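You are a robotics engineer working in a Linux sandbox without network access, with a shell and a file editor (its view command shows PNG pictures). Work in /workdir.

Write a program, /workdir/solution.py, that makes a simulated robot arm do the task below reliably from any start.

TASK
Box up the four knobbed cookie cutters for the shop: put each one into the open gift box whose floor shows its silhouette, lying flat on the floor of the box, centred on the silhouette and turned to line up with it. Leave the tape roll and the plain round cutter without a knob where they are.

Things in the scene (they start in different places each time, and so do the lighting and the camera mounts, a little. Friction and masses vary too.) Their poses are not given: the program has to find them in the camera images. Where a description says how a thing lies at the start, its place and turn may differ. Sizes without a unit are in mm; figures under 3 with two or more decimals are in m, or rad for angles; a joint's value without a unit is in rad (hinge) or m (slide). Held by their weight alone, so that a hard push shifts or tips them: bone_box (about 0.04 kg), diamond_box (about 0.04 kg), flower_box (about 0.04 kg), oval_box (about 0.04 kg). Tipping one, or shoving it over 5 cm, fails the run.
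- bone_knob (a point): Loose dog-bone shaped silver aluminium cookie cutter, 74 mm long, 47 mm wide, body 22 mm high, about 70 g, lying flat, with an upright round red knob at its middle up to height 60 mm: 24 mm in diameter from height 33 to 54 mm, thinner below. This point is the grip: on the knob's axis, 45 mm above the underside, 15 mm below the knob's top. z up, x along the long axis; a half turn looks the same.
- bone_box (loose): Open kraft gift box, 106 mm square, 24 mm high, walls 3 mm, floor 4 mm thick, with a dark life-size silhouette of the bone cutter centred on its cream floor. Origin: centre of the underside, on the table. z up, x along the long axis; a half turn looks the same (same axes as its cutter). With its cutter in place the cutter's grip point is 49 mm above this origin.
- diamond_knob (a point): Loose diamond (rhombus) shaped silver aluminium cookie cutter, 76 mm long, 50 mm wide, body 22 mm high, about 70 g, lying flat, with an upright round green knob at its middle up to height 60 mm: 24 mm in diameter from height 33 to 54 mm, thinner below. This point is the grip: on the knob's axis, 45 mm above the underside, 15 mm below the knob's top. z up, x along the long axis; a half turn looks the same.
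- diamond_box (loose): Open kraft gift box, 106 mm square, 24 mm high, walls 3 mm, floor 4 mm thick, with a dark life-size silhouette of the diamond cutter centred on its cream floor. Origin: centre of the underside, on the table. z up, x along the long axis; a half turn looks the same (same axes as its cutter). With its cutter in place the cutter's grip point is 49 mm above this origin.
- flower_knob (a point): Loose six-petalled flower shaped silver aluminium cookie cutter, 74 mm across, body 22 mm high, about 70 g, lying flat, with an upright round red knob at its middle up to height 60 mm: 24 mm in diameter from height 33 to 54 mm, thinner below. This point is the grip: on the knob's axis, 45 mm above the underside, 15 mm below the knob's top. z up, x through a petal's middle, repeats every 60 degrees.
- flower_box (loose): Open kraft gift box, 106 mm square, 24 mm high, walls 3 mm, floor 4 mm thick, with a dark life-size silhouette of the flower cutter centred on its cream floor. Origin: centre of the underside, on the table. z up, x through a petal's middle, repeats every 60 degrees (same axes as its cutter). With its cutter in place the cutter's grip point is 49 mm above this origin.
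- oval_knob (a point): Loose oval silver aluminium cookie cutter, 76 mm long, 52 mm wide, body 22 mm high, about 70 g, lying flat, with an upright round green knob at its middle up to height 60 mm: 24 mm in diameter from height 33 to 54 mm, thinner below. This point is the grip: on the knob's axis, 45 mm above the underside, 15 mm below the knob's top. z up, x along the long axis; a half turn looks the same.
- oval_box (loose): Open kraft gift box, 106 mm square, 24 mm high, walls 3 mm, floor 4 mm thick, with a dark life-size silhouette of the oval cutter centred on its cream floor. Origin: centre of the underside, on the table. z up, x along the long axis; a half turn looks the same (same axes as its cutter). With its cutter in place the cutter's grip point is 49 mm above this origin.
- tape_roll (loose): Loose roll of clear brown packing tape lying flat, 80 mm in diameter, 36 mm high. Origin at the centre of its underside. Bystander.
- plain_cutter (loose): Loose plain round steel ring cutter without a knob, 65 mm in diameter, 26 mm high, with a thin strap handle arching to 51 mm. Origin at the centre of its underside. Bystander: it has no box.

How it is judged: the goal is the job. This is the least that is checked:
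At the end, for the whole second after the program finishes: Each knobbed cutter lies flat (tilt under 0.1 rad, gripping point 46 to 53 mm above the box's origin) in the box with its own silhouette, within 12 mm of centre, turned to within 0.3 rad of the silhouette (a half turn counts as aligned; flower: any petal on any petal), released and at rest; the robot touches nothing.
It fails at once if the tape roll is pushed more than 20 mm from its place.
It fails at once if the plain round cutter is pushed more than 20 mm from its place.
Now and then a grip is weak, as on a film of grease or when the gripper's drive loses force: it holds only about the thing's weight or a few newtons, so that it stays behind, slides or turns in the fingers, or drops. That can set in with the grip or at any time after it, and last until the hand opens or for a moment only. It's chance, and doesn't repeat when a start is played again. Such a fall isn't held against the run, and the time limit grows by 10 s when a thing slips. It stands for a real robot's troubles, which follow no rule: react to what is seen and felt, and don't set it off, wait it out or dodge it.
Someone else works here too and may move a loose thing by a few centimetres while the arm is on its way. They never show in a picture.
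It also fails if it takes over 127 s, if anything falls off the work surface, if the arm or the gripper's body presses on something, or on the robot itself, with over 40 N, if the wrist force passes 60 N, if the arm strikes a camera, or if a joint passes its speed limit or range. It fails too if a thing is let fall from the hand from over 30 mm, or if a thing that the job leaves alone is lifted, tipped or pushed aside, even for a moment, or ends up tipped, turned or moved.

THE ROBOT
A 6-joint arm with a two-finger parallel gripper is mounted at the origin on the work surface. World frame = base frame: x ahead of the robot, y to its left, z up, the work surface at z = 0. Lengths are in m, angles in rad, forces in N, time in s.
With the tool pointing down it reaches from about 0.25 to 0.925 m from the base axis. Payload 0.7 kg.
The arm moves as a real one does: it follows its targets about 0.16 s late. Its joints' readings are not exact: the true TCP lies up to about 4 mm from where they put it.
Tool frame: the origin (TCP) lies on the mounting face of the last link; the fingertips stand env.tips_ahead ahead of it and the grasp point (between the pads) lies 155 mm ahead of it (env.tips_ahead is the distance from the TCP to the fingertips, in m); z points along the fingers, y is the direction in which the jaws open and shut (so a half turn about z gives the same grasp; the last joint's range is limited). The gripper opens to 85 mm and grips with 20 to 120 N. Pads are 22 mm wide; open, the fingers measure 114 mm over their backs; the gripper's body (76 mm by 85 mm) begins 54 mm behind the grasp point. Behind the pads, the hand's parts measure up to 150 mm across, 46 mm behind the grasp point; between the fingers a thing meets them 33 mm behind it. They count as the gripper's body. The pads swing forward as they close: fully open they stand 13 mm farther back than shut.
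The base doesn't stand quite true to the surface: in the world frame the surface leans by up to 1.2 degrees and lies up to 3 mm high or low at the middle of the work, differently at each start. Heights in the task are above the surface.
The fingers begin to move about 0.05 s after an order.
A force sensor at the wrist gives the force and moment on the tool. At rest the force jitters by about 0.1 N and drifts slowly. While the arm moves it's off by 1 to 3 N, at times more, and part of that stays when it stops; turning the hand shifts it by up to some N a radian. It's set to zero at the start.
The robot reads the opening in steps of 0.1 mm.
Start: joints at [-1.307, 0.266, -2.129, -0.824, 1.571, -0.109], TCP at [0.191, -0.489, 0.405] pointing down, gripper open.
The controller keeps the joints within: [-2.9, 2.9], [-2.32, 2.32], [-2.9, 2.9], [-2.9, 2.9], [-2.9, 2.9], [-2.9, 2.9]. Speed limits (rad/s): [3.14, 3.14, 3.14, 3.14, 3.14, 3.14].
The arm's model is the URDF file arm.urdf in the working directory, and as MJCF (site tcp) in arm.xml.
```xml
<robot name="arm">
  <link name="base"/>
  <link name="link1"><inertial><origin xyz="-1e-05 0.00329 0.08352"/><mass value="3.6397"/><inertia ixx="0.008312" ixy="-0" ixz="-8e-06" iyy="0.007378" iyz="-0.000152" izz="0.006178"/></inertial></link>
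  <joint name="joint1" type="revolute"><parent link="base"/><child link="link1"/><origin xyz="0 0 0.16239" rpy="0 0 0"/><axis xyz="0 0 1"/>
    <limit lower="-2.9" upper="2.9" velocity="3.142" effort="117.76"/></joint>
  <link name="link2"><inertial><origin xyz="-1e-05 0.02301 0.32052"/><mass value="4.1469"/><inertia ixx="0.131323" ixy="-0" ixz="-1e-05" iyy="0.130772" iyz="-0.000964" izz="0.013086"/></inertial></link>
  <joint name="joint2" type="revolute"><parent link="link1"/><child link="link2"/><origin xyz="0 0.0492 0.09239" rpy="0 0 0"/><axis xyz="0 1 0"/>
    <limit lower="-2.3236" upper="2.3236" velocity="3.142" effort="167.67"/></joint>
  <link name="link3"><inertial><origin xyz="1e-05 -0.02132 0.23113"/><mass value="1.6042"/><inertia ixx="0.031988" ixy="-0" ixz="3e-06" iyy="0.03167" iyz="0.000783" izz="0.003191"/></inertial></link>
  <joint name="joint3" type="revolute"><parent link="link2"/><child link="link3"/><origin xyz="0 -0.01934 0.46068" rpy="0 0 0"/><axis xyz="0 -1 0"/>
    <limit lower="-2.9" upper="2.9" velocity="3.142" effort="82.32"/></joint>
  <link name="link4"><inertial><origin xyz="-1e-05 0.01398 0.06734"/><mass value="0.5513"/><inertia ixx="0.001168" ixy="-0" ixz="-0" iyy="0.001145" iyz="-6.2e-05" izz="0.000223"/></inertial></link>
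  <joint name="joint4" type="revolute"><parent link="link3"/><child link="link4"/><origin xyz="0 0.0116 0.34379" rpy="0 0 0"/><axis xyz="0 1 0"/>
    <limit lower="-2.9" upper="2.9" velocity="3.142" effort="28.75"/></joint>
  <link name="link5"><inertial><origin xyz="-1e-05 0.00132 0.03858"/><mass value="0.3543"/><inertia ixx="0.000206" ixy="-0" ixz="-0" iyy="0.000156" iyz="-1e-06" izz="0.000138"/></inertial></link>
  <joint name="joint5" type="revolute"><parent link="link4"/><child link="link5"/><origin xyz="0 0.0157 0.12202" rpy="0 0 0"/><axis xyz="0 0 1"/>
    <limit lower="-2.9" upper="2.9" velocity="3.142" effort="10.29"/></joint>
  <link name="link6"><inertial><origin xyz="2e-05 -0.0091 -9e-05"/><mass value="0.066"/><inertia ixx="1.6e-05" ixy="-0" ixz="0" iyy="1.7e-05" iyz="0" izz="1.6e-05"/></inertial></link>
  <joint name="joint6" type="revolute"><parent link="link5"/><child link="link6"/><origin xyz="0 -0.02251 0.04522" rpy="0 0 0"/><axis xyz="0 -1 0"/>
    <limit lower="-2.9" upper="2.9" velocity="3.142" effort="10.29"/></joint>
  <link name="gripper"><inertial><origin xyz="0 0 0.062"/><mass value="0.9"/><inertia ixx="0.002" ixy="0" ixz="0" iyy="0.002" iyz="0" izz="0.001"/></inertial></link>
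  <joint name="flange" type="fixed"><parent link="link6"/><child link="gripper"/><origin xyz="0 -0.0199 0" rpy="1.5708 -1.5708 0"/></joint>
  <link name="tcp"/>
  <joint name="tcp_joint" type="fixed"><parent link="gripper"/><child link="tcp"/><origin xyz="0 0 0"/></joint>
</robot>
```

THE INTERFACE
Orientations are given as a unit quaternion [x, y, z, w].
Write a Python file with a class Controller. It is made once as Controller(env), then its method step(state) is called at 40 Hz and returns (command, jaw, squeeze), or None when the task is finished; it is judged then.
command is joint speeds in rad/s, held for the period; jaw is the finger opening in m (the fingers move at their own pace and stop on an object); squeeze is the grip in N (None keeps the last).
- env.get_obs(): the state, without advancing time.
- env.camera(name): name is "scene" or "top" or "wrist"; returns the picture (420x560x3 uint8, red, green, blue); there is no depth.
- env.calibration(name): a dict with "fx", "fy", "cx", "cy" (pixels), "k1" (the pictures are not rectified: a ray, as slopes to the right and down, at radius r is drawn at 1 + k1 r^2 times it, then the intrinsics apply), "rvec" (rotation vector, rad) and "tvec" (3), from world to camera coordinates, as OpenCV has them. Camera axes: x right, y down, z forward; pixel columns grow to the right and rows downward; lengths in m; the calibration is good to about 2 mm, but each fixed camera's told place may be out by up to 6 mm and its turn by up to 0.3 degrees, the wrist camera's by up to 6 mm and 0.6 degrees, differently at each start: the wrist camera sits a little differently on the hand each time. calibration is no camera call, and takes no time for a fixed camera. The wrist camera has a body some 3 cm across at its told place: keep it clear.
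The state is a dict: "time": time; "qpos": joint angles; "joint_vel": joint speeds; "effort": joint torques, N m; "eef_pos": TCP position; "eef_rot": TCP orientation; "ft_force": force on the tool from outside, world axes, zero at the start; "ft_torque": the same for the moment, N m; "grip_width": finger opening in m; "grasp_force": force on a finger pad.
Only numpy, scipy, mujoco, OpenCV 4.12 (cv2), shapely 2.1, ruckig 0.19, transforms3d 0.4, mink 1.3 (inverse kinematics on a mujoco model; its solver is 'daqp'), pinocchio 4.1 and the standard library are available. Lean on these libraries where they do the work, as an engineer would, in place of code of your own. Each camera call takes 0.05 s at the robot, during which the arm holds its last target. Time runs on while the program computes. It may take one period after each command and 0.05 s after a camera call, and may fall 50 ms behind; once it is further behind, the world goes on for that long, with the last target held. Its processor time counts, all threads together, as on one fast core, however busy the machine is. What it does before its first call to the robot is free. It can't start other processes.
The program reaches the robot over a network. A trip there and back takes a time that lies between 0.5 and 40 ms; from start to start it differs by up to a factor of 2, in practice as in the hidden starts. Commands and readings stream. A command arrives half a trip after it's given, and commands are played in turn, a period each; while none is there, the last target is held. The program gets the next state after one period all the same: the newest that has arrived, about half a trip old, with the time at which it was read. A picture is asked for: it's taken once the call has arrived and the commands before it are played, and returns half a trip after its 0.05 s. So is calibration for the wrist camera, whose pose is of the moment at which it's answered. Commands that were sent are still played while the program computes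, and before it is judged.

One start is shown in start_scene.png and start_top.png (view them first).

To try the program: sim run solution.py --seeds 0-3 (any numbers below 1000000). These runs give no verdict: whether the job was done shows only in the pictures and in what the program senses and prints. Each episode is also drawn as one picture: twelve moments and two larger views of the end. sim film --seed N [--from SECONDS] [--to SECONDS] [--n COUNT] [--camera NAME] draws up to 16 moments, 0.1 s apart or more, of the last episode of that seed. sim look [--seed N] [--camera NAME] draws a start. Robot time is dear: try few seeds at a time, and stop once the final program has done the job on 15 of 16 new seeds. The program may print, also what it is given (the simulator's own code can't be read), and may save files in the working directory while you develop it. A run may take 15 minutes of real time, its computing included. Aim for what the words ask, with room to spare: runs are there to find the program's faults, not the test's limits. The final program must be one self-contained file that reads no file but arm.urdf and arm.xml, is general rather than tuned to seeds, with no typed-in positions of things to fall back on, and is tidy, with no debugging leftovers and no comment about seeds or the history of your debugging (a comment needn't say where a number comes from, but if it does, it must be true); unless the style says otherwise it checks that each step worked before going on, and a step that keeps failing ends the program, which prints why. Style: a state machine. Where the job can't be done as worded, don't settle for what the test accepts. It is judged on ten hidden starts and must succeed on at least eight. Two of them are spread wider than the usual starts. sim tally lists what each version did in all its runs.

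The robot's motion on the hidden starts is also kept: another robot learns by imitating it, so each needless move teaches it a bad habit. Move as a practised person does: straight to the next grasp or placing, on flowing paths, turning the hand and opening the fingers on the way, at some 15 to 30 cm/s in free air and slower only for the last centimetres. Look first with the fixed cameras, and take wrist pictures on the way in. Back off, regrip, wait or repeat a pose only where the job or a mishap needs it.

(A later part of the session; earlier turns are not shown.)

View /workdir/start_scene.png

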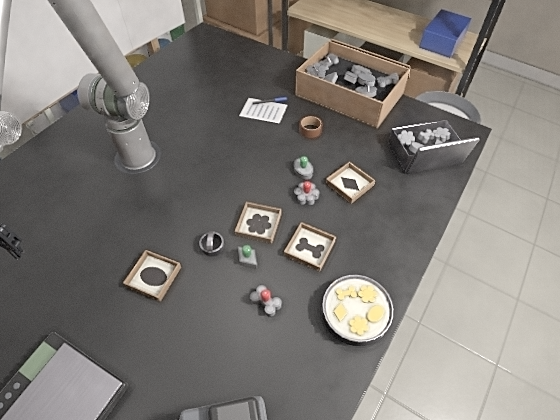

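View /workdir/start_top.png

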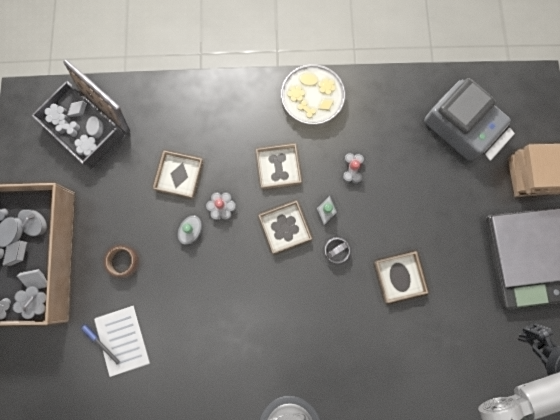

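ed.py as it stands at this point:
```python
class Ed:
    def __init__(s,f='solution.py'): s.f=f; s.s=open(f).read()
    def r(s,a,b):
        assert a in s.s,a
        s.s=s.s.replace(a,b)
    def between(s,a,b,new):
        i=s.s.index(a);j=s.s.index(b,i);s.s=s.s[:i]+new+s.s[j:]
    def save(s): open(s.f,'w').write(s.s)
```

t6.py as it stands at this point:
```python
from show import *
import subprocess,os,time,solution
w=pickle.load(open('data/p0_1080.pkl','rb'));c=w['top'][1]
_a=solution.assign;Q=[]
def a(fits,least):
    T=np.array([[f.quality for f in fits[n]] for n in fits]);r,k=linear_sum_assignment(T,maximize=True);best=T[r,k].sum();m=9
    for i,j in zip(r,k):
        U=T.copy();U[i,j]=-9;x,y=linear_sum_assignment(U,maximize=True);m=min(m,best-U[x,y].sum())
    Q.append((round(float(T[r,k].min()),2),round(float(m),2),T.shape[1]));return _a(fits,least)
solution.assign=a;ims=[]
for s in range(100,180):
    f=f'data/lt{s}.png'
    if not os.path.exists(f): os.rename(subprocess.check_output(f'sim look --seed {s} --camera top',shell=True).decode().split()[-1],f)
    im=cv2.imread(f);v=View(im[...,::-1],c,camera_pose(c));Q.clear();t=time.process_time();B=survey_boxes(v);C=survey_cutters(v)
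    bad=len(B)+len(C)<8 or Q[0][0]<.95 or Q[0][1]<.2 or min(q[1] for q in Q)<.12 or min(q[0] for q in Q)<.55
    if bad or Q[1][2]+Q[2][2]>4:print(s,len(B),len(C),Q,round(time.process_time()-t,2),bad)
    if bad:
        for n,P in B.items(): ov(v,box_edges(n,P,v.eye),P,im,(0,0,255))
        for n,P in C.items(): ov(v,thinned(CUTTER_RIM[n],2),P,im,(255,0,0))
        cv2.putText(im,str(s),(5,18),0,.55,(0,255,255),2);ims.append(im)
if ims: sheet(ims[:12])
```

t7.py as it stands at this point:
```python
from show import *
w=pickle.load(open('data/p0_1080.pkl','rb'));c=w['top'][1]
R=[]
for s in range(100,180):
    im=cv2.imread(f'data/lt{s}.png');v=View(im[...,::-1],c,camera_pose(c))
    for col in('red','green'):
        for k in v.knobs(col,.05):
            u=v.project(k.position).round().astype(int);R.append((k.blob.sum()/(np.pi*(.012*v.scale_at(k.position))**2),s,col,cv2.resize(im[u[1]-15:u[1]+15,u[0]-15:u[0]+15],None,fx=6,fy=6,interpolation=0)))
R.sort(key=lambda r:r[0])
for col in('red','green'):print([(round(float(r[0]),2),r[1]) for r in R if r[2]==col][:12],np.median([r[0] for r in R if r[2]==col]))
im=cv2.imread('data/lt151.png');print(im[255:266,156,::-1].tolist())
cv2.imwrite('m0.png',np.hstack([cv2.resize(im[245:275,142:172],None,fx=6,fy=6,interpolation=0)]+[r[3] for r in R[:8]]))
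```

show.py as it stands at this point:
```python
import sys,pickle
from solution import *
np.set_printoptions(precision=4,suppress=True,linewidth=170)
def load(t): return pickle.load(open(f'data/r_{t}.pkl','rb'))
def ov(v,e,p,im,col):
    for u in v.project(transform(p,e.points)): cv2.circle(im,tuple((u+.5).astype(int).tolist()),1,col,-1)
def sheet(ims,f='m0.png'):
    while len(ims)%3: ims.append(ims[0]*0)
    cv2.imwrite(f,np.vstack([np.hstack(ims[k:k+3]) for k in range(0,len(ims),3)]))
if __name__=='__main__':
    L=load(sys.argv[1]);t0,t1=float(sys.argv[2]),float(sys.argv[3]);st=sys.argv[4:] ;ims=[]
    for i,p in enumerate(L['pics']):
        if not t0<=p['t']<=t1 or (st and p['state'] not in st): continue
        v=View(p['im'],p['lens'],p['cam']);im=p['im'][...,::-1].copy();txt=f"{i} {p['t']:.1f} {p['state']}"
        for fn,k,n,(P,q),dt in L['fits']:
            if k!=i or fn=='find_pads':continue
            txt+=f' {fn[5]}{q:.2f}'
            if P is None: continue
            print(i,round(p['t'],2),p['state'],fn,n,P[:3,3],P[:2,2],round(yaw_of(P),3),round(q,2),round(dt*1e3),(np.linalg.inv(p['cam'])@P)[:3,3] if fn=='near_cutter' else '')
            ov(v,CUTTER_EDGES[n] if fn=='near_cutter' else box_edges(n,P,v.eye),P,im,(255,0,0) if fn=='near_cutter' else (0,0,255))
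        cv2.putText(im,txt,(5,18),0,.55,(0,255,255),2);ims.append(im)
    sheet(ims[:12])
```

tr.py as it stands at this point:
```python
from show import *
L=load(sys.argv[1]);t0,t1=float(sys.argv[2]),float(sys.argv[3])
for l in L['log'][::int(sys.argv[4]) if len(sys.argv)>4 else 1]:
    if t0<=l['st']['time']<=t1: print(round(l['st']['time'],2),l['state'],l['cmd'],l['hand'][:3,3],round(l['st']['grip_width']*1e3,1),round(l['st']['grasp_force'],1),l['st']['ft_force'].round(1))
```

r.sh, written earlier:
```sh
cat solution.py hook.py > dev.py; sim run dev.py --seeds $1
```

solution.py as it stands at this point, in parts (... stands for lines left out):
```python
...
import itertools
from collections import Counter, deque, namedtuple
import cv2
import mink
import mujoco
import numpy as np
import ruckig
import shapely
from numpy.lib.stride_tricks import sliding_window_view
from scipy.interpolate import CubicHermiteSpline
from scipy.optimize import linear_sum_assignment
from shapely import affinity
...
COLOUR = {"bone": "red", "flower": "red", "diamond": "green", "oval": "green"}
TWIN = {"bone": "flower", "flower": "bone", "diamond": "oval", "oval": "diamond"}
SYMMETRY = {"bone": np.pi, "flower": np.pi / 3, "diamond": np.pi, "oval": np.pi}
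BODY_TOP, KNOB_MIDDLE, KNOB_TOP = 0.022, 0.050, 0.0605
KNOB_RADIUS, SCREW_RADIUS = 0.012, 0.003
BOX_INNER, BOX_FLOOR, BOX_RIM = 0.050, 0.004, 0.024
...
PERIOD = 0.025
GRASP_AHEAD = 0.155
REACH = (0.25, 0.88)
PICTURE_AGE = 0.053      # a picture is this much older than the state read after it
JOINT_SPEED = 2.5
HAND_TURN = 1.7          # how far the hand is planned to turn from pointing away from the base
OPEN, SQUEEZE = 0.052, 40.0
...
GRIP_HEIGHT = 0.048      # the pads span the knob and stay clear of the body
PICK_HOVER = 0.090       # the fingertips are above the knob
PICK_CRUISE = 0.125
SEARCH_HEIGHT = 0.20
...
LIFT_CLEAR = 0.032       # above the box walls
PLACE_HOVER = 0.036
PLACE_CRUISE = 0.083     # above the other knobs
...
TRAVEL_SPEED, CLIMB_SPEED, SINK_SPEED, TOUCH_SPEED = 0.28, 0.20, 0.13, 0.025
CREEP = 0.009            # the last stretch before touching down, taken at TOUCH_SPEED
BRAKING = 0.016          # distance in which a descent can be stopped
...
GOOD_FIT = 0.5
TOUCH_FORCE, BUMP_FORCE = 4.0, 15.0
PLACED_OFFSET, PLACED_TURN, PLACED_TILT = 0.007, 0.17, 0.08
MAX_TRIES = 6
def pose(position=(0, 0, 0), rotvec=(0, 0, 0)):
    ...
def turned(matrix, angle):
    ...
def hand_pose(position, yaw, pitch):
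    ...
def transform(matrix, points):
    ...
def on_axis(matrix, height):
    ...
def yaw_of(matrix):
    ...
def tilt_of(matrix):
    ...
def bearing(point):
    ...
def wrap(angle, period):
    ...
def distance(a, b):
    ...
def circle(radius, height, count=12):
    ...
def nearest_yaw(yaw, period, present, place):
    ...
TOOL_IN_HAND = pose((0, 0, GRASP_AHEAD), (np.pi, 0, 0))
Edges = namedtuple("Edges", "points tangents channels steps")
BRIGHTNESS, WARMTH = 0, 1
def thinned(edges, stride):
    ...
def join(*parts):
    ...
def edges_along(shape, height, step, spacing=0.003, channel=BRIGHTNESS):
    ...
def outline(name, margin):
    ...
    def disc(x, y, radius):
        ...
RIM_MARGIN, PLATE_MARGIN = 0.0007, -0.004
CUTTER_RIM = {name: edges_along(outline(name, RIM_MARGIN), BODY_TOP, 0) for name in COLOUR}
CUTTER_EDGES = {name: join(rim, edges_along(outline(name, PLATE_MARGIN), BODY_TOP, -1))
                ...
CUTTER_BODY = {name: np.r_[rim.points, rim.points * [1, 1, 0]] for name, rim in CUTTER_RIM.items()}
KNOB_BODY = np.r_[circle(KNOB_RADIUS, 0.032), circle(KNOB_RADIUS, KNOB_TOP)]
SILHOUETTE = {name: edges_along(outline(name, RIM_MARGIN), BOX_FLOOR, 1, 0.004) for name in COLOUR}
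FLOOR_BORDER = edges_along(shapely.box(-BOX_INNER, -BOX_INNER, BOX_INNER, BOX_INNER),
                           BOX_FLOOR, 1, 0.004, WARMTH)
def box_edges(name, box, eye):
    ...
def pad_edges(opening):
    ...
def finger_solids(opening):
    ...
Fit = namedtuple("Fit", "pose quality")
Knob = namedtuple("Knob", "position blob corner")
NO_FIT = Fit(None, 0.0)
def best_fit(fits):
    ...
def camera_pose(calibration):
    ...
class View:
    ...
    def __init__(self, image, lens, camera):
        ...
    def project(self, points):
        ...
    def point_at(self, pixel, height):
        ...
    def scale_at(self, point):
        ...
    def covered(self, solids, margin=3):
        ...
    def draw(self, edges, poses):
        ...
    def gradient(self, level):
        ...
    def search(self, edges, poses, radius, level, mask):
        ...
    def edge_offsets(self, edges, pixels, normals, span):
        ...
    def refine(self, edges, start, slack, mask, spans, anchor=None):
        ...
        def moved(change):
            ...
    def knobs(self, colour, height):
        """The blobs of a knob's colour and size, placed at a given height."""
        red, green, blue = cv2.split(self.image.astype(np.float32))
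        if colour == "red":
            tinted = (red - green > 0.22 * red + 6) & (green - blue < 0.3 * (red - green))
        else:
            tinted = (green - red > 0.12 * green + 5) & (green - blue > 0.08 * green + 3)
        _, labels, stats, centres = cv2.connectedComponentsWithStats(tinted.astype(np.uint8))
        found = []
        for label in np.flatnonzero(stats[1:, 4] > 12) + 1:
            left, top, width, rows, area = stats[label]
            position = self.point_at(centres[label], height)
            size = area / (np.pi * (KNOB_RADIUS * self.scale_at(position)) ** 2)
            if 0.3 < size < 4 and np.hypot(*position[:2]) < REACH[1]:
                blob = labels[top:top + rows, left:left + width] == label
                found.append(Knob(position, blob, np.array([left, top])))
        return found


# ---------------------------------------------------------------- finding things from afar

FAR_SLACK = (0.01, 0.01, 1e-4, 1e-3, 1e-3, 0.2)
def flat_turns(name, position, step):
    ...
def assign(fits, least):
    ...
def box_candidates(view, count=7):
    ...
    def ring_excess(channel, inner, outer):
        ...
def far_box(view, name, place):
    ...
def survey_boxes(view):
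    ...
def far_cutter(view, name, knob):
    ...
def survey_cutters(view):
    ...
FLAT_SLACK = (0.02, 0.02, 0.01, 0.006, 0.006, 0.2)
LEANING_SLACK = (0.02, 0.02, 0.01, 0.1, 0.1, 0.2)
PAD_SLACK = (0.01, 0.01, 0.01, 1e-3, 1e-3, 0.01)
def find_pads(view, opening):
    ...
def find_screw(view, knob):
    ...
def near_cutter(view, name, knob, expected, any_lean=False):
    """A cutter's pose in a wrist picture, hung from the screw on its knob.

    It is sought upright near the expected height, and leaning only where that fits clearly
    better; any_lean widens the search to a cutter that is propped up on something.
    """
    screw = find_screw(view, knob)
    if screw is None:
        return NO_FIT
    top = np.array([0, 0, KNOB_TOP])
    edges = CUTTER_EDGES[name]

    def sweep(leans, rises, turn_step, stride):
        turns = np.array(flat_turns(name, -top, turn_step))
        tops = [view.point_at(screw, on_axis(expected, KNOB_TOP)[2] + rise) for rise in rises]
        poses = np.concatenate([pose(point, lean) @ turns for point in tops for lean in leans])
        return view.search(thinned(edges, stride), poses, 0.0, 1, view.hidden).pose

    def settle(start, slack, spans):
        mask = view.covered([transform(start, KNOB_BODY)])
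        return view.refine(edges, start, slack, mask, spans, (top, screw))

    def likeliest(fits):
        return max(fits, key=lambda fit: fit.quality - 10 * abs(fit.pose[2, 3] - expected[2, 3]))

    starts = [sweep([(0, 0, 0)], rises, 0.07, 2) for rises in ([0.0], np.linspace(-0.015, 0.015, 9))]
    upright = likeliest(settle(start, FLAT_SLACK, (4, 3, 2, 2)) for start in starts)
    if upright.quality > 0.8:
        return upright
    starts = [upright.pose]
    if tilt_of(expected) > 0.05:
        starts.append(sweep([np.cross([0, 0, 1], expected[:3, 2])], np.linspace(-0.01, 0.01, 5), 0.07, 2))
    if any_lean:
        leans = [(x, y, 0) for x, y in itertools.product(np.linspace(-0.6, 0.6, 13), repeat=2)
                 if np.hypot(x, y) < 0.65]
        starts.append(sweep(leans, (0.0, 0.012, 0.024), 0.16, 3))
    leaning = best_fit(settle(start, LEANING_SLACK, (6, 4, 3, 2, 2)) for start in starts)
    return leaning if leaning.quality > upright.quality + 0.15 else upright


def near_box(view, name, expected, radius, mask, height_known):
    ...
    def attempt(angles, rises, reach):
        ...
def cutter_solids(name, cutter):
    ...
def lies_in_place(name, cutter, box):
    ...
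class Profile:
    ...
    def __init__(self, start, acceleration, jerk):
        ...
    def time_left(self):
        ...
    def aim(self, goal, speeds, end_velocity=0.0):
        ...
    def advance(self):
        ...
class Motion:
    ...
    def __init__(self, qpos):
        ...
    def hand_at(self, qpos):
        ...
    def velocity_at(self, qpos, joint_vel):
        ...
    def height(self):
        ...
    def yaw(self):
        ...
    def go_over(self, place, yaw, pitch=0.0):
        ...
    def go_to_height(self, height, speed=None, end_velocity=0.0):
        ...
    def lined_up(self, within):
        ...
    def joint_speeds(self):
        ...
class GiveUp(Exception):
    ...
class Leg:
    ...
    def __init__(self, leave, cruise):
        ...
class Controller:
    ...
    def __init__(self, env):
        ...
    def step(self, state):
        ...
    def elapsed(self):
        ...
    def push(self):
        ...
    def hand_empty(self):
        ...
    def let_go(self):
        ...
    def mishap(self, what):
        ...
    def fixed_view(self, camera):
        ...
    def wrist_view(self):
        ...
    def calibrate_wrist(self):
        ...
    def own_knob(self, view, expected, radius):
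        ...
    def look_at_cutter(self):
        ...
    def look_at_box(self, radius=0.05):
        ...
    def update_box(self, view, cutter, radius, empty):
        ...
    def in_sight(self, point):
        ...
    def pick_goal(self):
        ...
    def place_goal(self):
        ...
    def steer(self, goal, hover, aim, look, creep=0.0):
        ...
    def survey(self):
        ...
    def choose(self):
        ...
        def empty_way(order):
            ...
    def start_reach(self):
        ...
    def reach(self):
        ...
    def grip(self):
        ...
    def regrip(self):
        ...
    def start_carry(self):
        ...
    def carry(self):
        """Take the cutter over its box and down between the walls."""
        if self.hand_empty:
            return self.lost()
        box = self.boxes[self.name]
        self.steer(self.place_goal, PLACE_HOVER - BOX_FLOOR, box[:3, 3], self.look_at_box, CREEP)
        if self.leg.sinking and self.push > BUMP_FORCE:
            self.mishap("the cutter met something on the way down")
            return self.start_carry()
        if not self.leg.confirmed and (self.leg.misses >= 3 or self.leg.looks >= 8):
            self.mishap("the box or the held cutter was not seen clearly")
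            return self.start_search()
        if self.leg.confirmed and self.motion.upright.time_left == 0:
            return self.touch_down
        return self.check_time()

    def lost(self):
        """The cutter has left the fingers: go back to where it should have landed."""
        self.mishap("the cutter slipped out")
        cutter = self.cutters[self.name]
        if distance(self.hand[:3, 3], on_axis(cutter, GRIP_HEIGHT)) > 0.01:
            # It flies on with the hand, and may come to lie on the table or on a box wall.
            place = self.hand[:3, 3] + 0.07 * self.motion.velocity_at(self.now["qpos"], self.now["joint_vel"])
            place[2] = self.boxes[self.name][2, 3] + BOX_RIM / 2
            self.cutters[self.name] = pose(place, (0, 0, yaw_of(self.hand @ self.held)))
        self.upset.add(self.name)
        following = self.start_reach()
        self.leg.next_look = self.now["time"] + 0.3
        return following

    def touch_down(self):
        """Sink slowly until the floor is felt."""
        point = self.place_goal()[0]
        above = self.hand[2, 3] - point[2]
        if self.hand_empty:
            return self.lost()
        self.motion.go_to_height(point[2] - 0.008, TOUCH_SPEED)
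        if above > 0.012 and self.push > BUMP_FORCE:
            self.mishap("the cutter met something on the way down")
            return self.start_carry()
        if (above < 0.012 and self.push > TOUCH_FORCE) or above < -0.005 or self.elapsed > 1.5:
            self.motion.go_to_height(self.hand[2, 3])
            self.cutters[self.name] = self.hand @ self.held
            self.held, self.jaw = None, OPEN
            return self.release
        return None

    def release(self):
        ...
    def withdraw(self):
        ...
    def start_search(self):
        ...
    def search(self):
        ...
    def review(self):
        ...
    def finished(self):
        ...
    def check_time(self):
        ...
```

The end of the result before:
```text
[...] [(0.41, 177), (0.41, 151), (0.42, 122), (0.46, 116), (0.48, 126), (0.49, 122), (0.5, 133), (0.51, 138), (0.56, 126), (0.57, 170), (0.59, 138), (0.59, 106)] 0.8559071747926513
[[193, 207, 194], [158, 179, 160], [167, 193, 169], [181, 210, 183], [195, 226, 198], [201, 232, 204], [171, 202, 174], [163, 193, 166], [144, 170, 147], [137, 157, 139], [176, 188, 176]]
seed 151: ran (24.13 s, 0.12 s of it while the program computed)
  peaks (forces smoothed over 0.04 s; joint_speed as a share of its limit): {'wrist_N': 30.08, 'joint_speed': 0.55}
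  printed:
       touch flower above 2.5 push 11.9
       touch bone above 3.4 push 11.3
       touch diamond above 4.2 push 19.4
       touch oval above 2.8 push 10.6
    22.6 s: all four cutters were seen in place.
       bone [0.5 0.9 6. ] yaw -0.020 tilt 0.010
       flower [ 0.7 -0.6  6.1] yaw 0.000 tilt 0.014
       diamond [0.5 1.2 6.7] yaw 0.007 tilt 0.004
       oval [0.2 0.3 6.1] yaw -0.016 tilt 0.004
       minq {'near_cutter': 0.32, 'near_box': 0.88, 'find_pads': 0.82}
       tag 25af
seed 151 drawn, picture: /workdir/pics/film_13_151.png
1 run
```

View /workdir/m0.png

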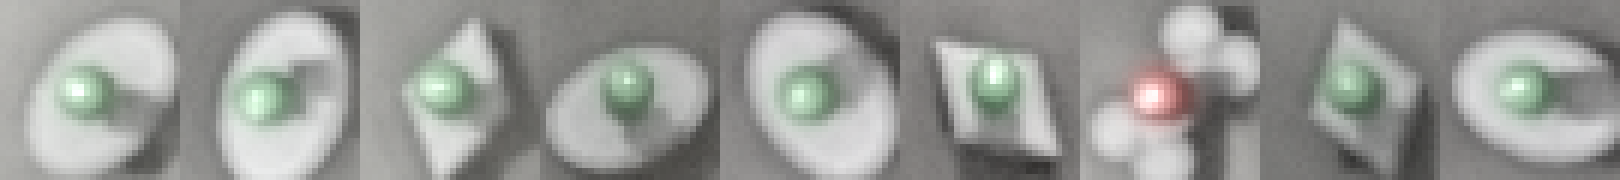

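```bash
cd /workdir; python3 - <<'E'
from ed import *
e=Ed()
e.between('        if colour == "red":','        return found','''        if colour == "red":
            # Kraft and tape are reddish too, but have more green than blue.
            tint = (red - green - 2.5 * np.maximum(green - blue, 0) - 5) / (red + 30)
        else:
            tint = (green - np.maximum(red, blue)) / (green + 30)
        _, labels, stats, _ = cv2.connectedComponentsWithStats((tint > 0.05).astype(np.uint8))
        found = []
        for label in np.flatnonzero(stats[1:, 4] > 12) + 1:
            left, top, width, rows, _ = stats[label]
            patch = np.s_[top:top + rows, left:left + width]
            blob = labels[patch] == label
            blob &= tint[patch] > 0.4 * np.percentile(tint[patch][blob], 90)
            corner = np.array([left, top])
            position = self.point_at(np.argwhere(blob).mean(0)[::-1] + corner, height)
            size = blob.sum() / (np.pi * (KNOB_RADIUS * self.scale_at(position)) ** 2)
            if 0.3 < size < 4 and np.hypot(*position[:2]) < REACH[1]:
                found.append(Knob(position, blob, corner))
''')
e.save()
E
python3 t6.py; python3 t7.py | head -2; python3 refit.py d8da 660e c875 809f 25af > rf.txt; grep -c . rf.txt; grep -E 'no|q 0.[0-6]' rf.txt
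cat > inj.py <<'E'

_B2=Controller
class Controller(_B2):
    drops=None
    def step(s,st):
        if s.drops is None: s.drops={};s.until=0;s.rng=np.random.default_rng()
        if s.state.__name__=='carry' and s.leg.under_way:
            d=s.drops.setdefault(s.name,s.rng.uniform(.03,.13))
            if distance(s.hand[:3,3],s.boxes[s.name][:3,3])<d: s.drops[s.name]=-1;s.until=st['time']+.08;print('   inject',s.name,round(d,3),round(st['time'],1))
        r=super().step(st)
        if r is not None and st['time']<s.until: r=(r[0],.05,r[2])
        return r
E
cat solution.py hook.py inj.py > devdrop.py; sim run devdrop.py --seeds 5
```

```text
100 4 4 [(1.09, 0.71, 7), (0.81, 0.37, 2), (0.9, 0.44, 3)] 0.32 False
104 4 4 [(1.09, 0.57, 7), (0.74, 0.33, 2), (0.74, 0.18, 3)] 0.34 False
106 4 4 [(1.11, 0.7, 7), (0.78, 0.36, 2), (0.88, 0.51, 3)] 0.33 False
107 4 4 [(1.1, 0.55, 7), (0.78, 0.37, 2), (0.83, 0.49, 3)] 0.3 False
108 4 4 [(1.09, 0.49, 7), (0.77, 0.32, 2), (0.9, 0.31, 3)] 0.37 False
115 4 4 [(1.1, 0.48, 7), (0.77, 0.3, 2), (0.89, 0.55, 3)] 0.3 False
122 4 4 [(1.08, 0.63, 7), (0.79, 0.38, 2), (0.82, 0.31, 3)] 0.31 False
124 4 4 [(1.12, 0.54, 7), (0.78, 0.39, 2), (0.78, 0.24, 3)] 0.3 False
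133 4 4 [(1.07, 0.72, 7), (0.75, 0.32, 2), (0.83, 0.36, 3)] 0.29 False
134 4 4 [(1.13, 0.64, 7), (0.78, 0.38, 2), (0.79, 0.3, 3)] 0.29 False
137 4 4 [(1.07, 0.48, 7), (0.77, 0.34, 2), (0.93, 0.46, 3)] 0.28 False
139 4 4 [(1.03, 0.6, 7), (0.78, 0.33, 2), (0.92, 0.39, 3)] 0.27 False
141 4 4 [(1.1, 0.65, 7), (0.79, 0.33, 2), (0.8, 0.37, 3)] 0.29 False
146 4 4 [(1.13, 0.67, 7), (0.77, 0.27, 2), (0.77, 0.28, 3)] 0.32 False
154 4 4 [(1.05, 0.49, 7), (0.72, 0.35, 2), (0.92, 0.34, 4)] 0.31 False
155 4 4 [(1.1, 0.54, 7), (0.76, 0.31, 2), (0.91, 0.32, 3)] 0.3 False
159 4 4 [(1.09, 0.46, 7), (0.77, 0.33, 2), (0.91, 0.37, 3)] 0.32 False
167 4 4 [(1.06, 0.5, 7), (0.77, 0.4, 2), (0.9, 0.27, 4)] 0.22 False
168 4 4 [(1.1, 0.73, 7), (0.76, 0.36, 2), (0.73, 0.23, 3)] 0.23 False
171 4 4 [(1.08, 0.68, 7), (0.78, 0.37, 2), (0.92, 0.44, 3)] 0.31 False
175 4 4 [(1.07, 0.51, 7), (0.77, 0.37, 2), (0.83, 0.31, 4)] 0.23 False
[(0.92, 149), (1.05, 130), (1.07, 126), (1.08, 137), (1.12, 125), (1.16, 147), (1.17, 102), (1.17, 148), (1.18, 160), (1.18, 114), (1.18, 155), (1.19, 102)] 1.4021139419700934
[(0.31, 107), (0.32, 137), (0.34, 175), (0.42, 167), (0.47, 159), (0.5, 108), (0.58, 168), (0.58, 155), (0.59, 133), (0.62, 100), (0.64, 154), (0.64, 134)] 1.354021141750934
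96
seed 5: ran (37.75 s, 0.18 s of it while the program computed)
  peaks (forces smoothed over 0.04 s; joint_speed as a share of its limit): {'wrist_N': 24.01, 'joint_speed': 0.49}
  printed:
    4.1 s: the cutter slipped out (oval)
       inject oval 0.087 7.8
    8.1 s: the cutter slipped out (oval)
       touch oval above -0.9 push 17.9
       inject bone 0.059 15.4
    15.8 s: the cutter slipped out (bone)
       touch bone above 1.9 push 14.9
    19.4 s: the cutter does not lie in place (bone)
       inject diamond 0.034 23.9
    24.2 s: the cutter slipped out (diamond)
    25.2 s: the cutter was not seen clearly (diamond)
    27.4 s: the cutter was not seen clearly (diamond)
    29.6 s: the cutter was not seen clearly (diamond)
    31.9 s: the cutter was not seen clearly (diamond)
    34.1 s: the cutter was not seen clearly (diamond)
    36.3 s: the cutter was not seen clearly (diamond)
    Giving up: the cutter was not seen clearly (diamond), 6 times.
       bone [-1.2 -0.1  6.9] yaw -0.005 tilt 0.007
       flower [  32.6 -202.1   -0. ] yaw -0.001 tilt 0.000
       diamond [13.7 64.8 12.4] yaw 0.005 tilt 0.000
       oval [0.3 1.3 3.3] yaw -0.015 tilt 0.009
       minq {'near_cutter': 0.0, 'near_box': 0.85, 'find_pads': 0.86}
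       tag 49d5
seed 5 drawn, picture: /workdir/pics/film_14_5.png
1 run
Traceback (most recent call last):
  File "/workdir/t7.py", line 12, in <module>
    cv2.imwrite('m0.png',np.hstack([cv2.resize(im[245:275,142:172],None,fx=6,fy=6,interpolation=0)]+[r[3] for r in R[:8]]))
                         ~~~~~~~~~^^^^^^^^^^^^^^^^^^^^^^^^^^^^^^^^^^^^^^^^^^^^^^^^^^^^^^^^^^^^^^^^^^^^^^^^^^^^^^^^^^^^^^^^
ValueError: all the input array dimensions except for the concatenation axis must match exactly, but along dimension 0, the array at index 0 has size 180 and the array at index 1 has size 108
```

```bash
cd /workdir; python3 show.py 49d5 15.5 20; cp m0.png m1.png; python3 show.py 49d5 23.5 28; python3 tr.py 49d5 3.3 4.3 2
```

View /workdir/m1.png

View /workdir/m0.png

```text
14 15.7 carry near_box bone [0.6275 0.3519 0.0036] [-0.0025  0.0002] 2.988 0.87 8 
15 16.12 reach near_cutter bone [0.6406 0.3497 0.0078] [-0.009   0.0026] 2.92 0.88 32 [ 0.0059 -0.0006  0.2235]
15 16.12 reach near_box None [0.6279 0.3527 0.0023] [-0.0059  0.0016] 2.985 0.99 8 
16 16.58 reach near_cutter bone [0.6401 0.3503 0.0071] [-0.0005 -0.0045] 2.92 0.9 24 [ 0.016  -0.0107  0.2675]
16 16.58 reach near_box None [0.6275 0.3532 0.0016] [-0.0014  0.0017] 2.987 0.98 4 
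17 17.75 carry near_cutter bone [0.6381 0.3488 0.0139] [0.0097 0.0033] 2.91 0.79 24 [0.018  0.0153 0.1908]
17 17.75 carry near_box bone [0.6288 0.3529 0.0019] [ 0.0025 -0.0024] 2.984 0.94 4 
18 18.04 carry near_cutter bone [0.6382 0.3488 0.0526] [0.0067 0.0061] 2.929 0.77 28 [0.0183 0.0151 0.191 ]
18 18.04 carry near_box bone [0.6287 0.353  0.0015] [0.0023 0.0042] 2.984 0.94 4 
19 19.38 withdraw near_cutter bone [0.6305 0.354  0.0075] [0.0077 0.0016] 2.115 0.56 213 [0.0147 0.0137 0.1958]
19 19.38 withdraw near_box None [0.6294 0.3536 0.0012] [ 0.0031 -0.0016] 2.988 1.0 8 
20 19.61 reach near_cutter bone [0.6303 0.3537 0.0078] [-0.001   0.0071] 2.983 0.82 24 [0.0158 0.0048 0.2239]
20 19.61 reach near_box None [0.6291 0.3538 0.001 ] [ 0.0021 -0.001 ] 2.988 1.0 8 
23 23.68 carry near_cutter diamond [ 0.6334 -0.112   0.0792] [ 0.0001 -0.0007] 2.708 0.98 27 [0.0183 0.0144 0.1946]
23 23.68 carry near_box diamond [ 0.6658 -0.1859 -0.0109] [-0.0007 -0.0064] 2.816 1.0 11 
3.34 reach [ 0.5622 -0.0775  0.0973  0.      0.0443] [ 0.565  -0.0788  0.0517] 52.0 0.0 [-0.3 -0.3 -0.1]
3.39 grip [ 0.5622 -0.0775  0.0973  0.      0.0443] [ 0.5642 -0.0785  0.0479] 52.0 0.0 [ 0.2 -0.7 -0.6]
3.44 grip [ 0.5622 -0.0775  0.0973  0.      0.0443] [ 0.5636 -0.0783  0.0459] 51.4 0.0 [-0.5 -0.7 -0.7]
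3.49 grip [ 0.5622 -0.0775  0.0973  0.      0.0443] [ 0.5635 -0.0781  0.0453] 44.9 0.0 [-0.2 -0.8 -0.9]
3.54 grip [ 0.5622 -0.0775  0.0973  0.      0.0443] [ 0.5635 -0.0781  0.0452] 37.5 0.0 [ 0.2 -0.6 -0.6]
3.59 grip [ 0.5622 -0.0775  0.0973  0.      0.0443] [ 0.5634 -0.0779  0.0452] 30.0 0.0 [-0.1 -0.5 -0.5]
3.64 grip [ 0.5622 -0.0775  0.0973  0.      0.0443] [ 0.5634 -0.0779  0.0453] 22.7 23.5 [-3.1 -2.5  9.8]
3.69 carry [ 0.5622 -0.0775  0.0973  0.      0.0446] [ 0.5637 -0.0779  0.0456] 22.2 39.8 [-0.1 -0.1  3.2]
3.74 carry [ 0.5622 -0.0775  0.0973  0.      0.0466] [ 0.5637 -0.0779  0.0456] 22.2 40.0 [-0.4 -0.5  3.5]
3.79 carry [ 0.5622 -0.0775  0.0973  0.      0.0518] [ 0.5637 -0.0779  0.0456] 22.2 40.0 [ 0.  -0.7  3.7]
3.84 carry [ 0.5622 -0.0775  0.0973  0.      0.0602] [ 0.5636 -0.0779  0.0455] 22.2 40.0 [ 0.2 -0.5  3.9]
3.89 carry [ 0.5622 -0.0775  0.0973  0.      0.07  ] [ 0.5629 -0.0777  0.0455] 22.9 15.0 [0.8 0.3 0.1]
3.94 carry [ 0.5622 -0.0775  0.0973  0.      0.08  ] [ 0.5613 -0.0773  0.0468] 23.2 5.2 [-0.8 -0.5 -1.5]
3.99 carry [ 0.5621 -0.0774  0.0968  0.      0.09  ] [ 0.5605 -0.0772  0.0518] 23.2 3.6 [ 0.1 -0.4 -1.2]
4.04 carry [ 0.5616 -0.0765  0.0933  0.      0.1   ] [ 0.5606 -0.0772  0.0598] 23.2 2.3 [ 1.9 -2.2  1. ]
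4.09 carry [ 0.5603 -0.0741  0.0837  0.      0.11  ] [ 0.5605 -0.0772  0.0689] 22.4 0.0 [0.5 0.3 0.5]
4.14 carry [ 0.558  -0.0698  0.0661  0.      0.1193] [ 0.5601 -0.0769  0.0785] 14.5 0.0 [-1.2 -0.7 -0.9]
4.19 reach [ 0.5546 -0.0636  0.041   0.      0.1263] [ 0.5595 -0.0762  0.0883] 6.4 0.0 [-0.  -0.9  0.5]
4.24 reach [ 0.5509 -0.0561  0.0109  0.      0.1299] [ 0.5591 -0.0746  0.0985] 7.3 0.0 [ 2.4 -0.6  0.2]
4.29 reach [ 0.5476 -0.0482 -0.021   0.      0.1302] [ 0.5587 -0.0718  0.1087] 14.6 0.0 [ 0.2 -1.4  1.8]
```

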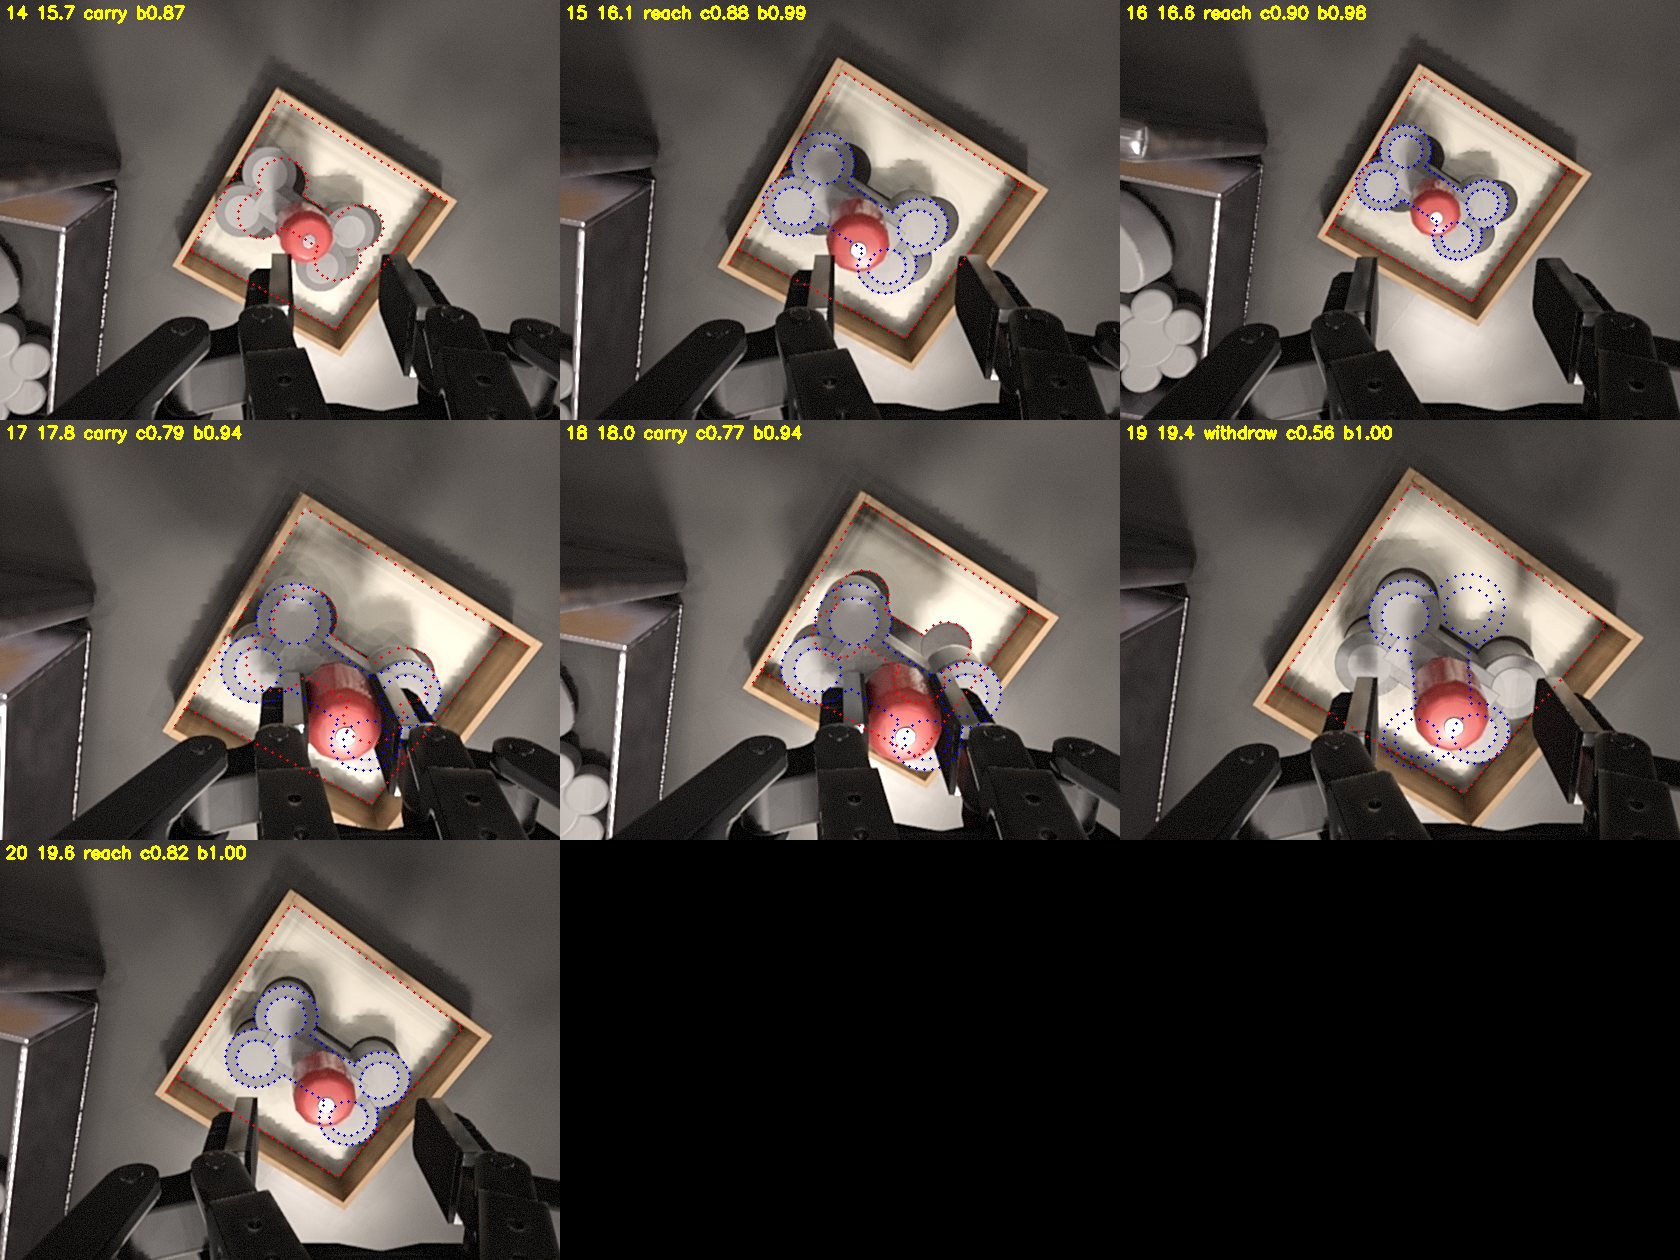

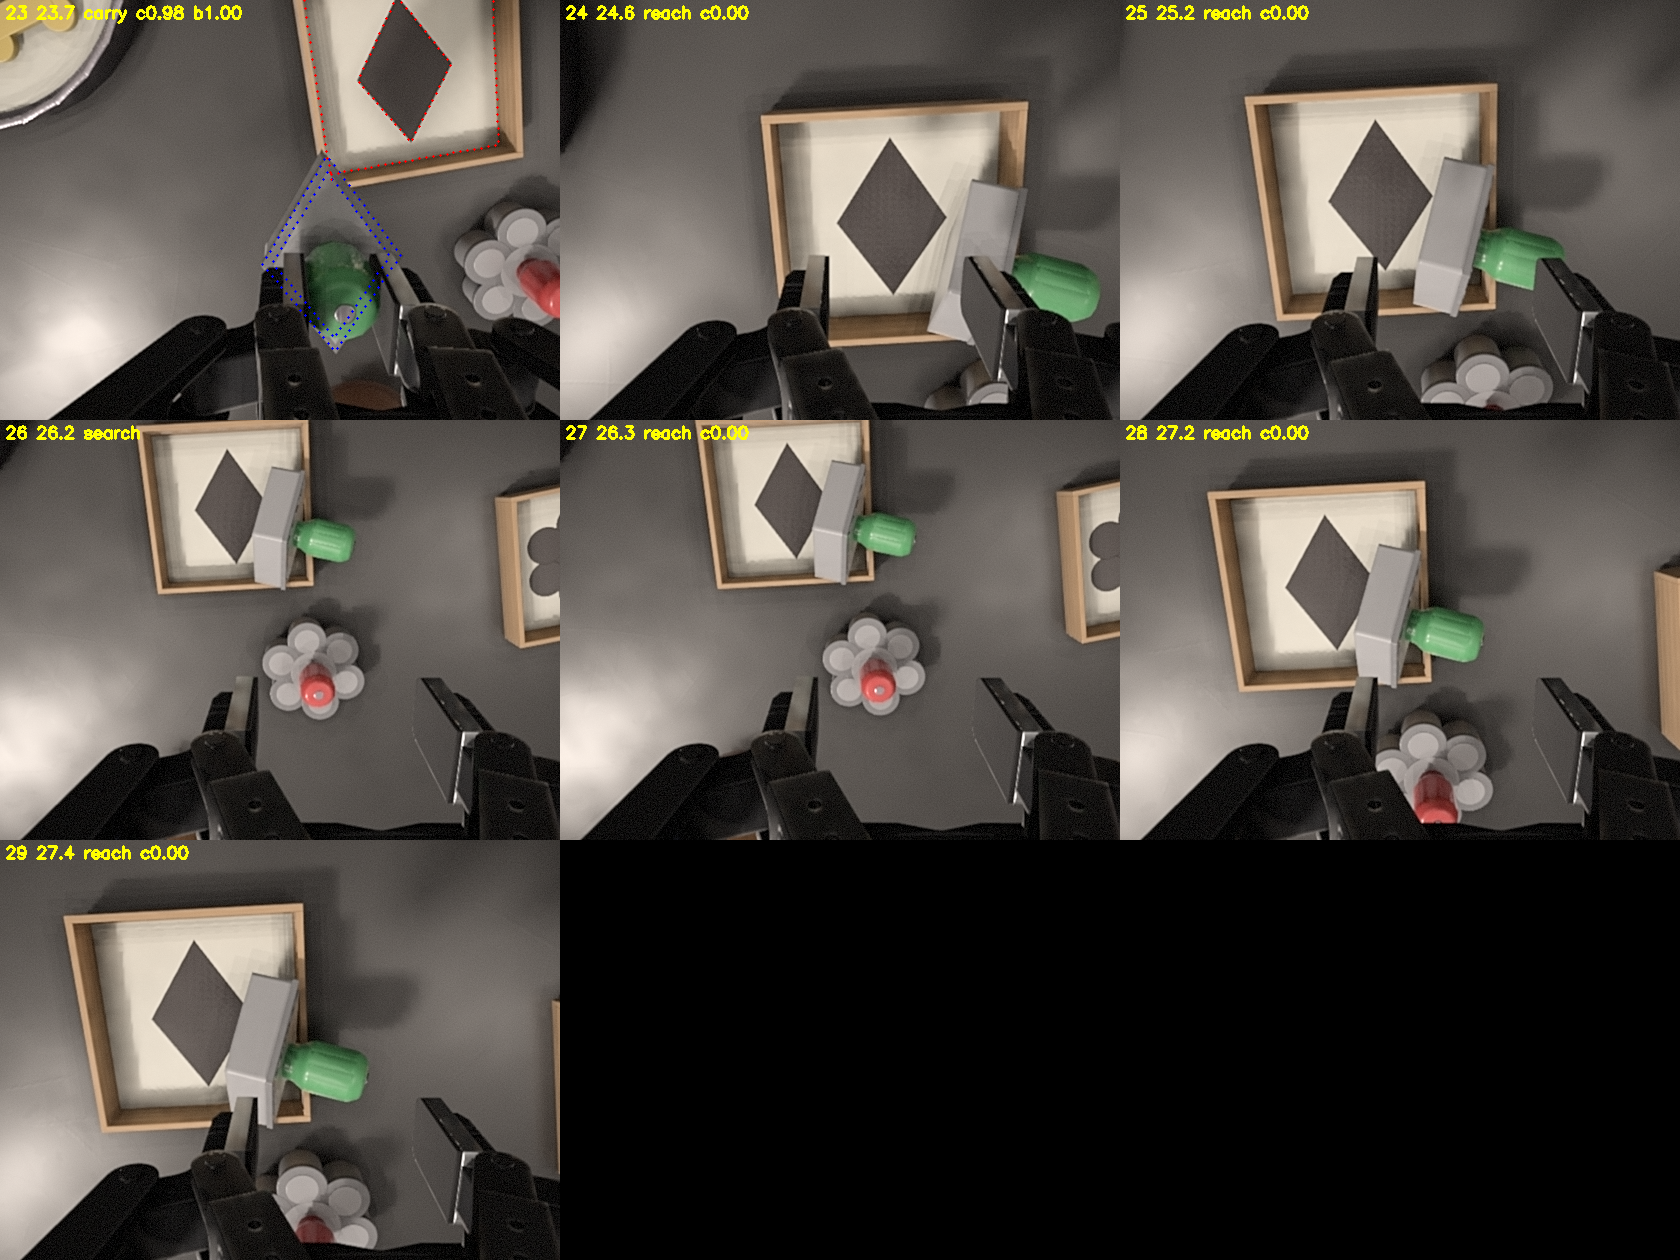

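```bash
cd /workdir; python3 - <<'E'
from ed import *
e=Ed()
e.r('''    starts = [sweep([(0, 0, 0)], rises, 0.07, 2) for rises in ([0.0], np.linspace(-0.015, 0.015, 9))]
''','''    unturned = pose(view.point_at(screw, on_axis(expected, KNOB_TOP)[2]) - top, (0, 0, yaw_of(expected)))
    starts = [unturned] + [sweep([(0, 0, 0)], rises, 0.07, 2) for rises in ([0.0], np.linspace(-0.015, 0.015, 9))]
''')
e.r('''            return self.lost()
        box = self.boxes[self.name]
''','''            return self.lost()
        if not self.leg.under_way and self.now["grasp_force"] < 0.4 * SQUEEZE:
            self.mishap("the grip went weak while lifting")
            self.motion.go_to_height(self.motion.height + self.motion.upright.velocity[0] * 0.13)
            return self.put_back
        box = self.boxes[self.name]
''')
e.r('''    def lost(self):''','''    def put_back(self):
        """Stop lifting and, if the cutter has come along, set it down again for a fresh grip."""
        if self.hand_empty:
            return self.lost()
        if self.elapsed < 0.5:
            return None
        height = on_axis(self.cutters[self.name], GRIP_HEIGHT)[2]
        self.motion.go_to_height(height, 2 * TOUCH_SPEED)
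        if self.push > TOUCH_FORCE or self.hand[2, 3] < height + 0.004:
            return self.start_reach()
        return self.check_time()

    def lost(self):''')
e.save()
E
python3 refit.py 49d5 | grep withdraw; sh r.sh 6-13 | grep -v -e touch -e drawn -e printed
```

```text
49d5 10 withdraw oval C [389.4 240.4   4.6] tilt 0.009 q 0.93 B [389.4 239.    1.4] 0.229 q 0.95 43ms - 0.0 -
49d5 19 withdraw bone C [630.3 353.7   7. ] tilt 0.011 q 0.70 B [629.4 353.6   1.2] 2.988 q 1.00 70ms - -0.0 -
seed 6: ran (24.01 s, 0.15 s of it while the program computed)
  peaks (forces smoothed over 0.04 s; joint_speed as a share of its limit): {'wrist_N': 15.37, 'joint_speed': 0.38}
    22.5 s: all four cutters were seen in place.
       bone [-1.6 -0.8  5.6] yaw -0.013 tilt 0.013
       flower [1.1 0.  3.5] yaw 0.009 tilt 0.017
       diamond [-2.  -0.4  5.3] yaw 0.009 tilt 0.010
       oval [ 1.  -0.5  5.3] yaw -0.009 tilt 0.009
       minq {'near_cutter': 0.34, 'near_box': 0.86, 'find_pads': 0.73}
       tag 9727
seed 7: ran (26.34 s, 0.11 s of it while the program computed)
  peaks (forces smoothed over 0.04 s; joint_speed as a share of its limit): {'wrist_N': 21.88, 'joint_speed': 0.5}
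    24.8 s: all four cutters were seen in place.
       bone [-0.5 -2.2  6.3] yaw 0.005 tilt 0.012
       flower [-0.4  1.3  5.7] yaw 0.000 tilt 0.020
       diamond [-0.3  0.1  2.9] yaw 0.007 tilt 0.011
       oval [-0.7 -2.2  5.8] yaw -0.010 tilt 0.026
       minq {'near_cutter': 0.25, 'near_box': 0.76, 'find_pads': 0.9}
       tag f9b4
seed 8: ran (25.34 s, 0.14 s of it while the program computed)
  peaks (forces smoothed over 0.04 s; joint_speed as a share of its limit): {'wrist_N': 17.0, 'joint_speed': 0.41}; upsets: ['bone_cutter was moved 16 mm at 1.6 s']
    23.9 s: all four cutters were seen in place.
       bone [1.6 0.4 6.9] yaw 0.036 tilt 0.012
       flower [-0.7 -1.6  6.1] yaw -0.015 tilt 0.008
       diamond [-2.4  0.4  7.3] yaw -0.002 tilt 0.004
       oval [-0.9  2.3  5.4] yaw 0.014 tilt 0.001
       minq {'near_cutter': 0.0, 'near_box': 0.85, 'find_pads': 0.91}
       tag 3c14
seed 9: ran (28.67 s, 0.22 s of it while the program computed)
  peaks (forces smoothed over 0.04 s; joint_speed as a share of its limit): {'wrist_N': 21.45, 'joint_speed': 0.37}; upsets: ['bone_cutter was moved 22 mm at 18.0 s']
    13.8 s: the grip went weak while lifting (diamond)
    14.1 s: the cutter slipped out (diamond)
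    24.9 s: a boxed cutter seems shifted (diamond)
    27.2 s: all four cutters were seen in place.
       bone [ 0.1 -2.1  5.8] yaw 0.007 tilt 0.010
       flower [-0.8 -1.3  5.1] yaw -0.014 tilt 0.012
       diamond [ 1.  -2.4  7.3] yaw 0.001 tilt 0.011
       oval [2.3 0.9 5.1] yaw 0.029 tilt 0.011
       minq {'near_cutter': 0.0, 'near_box': 0.88, 'find_pads': 0.74}
       tag 8a36
seed 10: ran (26.57 s, 0.14 s of it while the program computed)
  peaks (forces smoothed over 0.04 s; joint_speed as a share of its limit): {'wrist_N': 18.83, 'joint_speed': 0.53}
    25.1 s: all four cutters were seen in place.
       bone [-1.7 -0.1  5.4] yaw -0.013 tilt 0.012
       flower [-1.6  0.4  6.8] yaw 0.012 tilt 0.017
       diamond [0.9 1.  5.7] yaw 0.001 tilt 0.010
       oval [-0.6  0.2  1.2] yaw 0.026 tilt 0.010
       minq {'near_cutter': 0.0, 'near_box': 0.76, 'find_pads': 0.77}
       tag 635f
seed 11: ran (24.18 s, 0.12 s of it while the program computed)
  peaks (forces smoothed over 0.04 s; joint_speed as a share of its limit): {'wrist_N': 31.13, 'joint_speed': 0.39}
    22.7 s: all four cutters were seen in place.
       bone [-0.6 -2.6  8.4] yaw 0.001 tilt 0.010
       flower [-0.5  1.1  6. ] yaw 0.000 tilt 0.005
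       diamond [-0.   0.2  5.2] yaw 0.013 tilt 0.009
       oval [ 1.3 -0.5  6.4] yaw -0.011 tilt 0.010
       minq {'near_cutter': 0.27, 'near_box': 0.81, 'find_pads': 0.82}
       tag fa24
seed 12: ran (26.7 s, 0.12 s of it while the program computed)
  peaks (forces smoothed over 0.04 s; joint_speed as a share of its limit): {'wrist_N': 16.52, 'joint_speed': 0.55}
    24.8 s: the placed cutter was not seen (diamond)
    25.2 s: all four cutters were seen in place.
       bone [-0.3  0.1  6.2] yaw -0.001 tilt 0.004
       flower [1.5 1.7 7. ] yaw -0.003 tilt 0.007
       diamond [4.5 5.1 5.5] yaw 0.042 tilt 0.014
       oval [ 2.2 -2.1  3.5] yaw -0.005 tilt 0.003
       minq {'near_cutter': 0.25, 'near_box': 0.9, 'find_pads': 0.89}
       tag b562
seed 13: ran (26.68 s, 0.12 s of it while the program computed)
  peaks (forces smoothed over 0.04 s; joint_speed as a share of its limit): {'wrist_N': 19.02, 'joint_speed': 0.56}; upsets: ['bone_cutter was moved 32 mm at 1.3 s']
    25.2 s: all four cutters were seen in place.
       bone [-0.7  0.8  6.8] yaw 0.015 tilt 0.010
       flower [2.3 0.1 5.5] yaw 0.006 tilt 0.010
       diamond [-0.6 -0.4  6.6] yaw -0.010 tilt 0.009
       oval [1.1 0.3 5.7] yaw -0.002 tilt 0.011
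       minq {'near_cutter': 0.19, 'near_box': 0.83, 'find_pads': 0.84}
       tag d9a4
8 run
```

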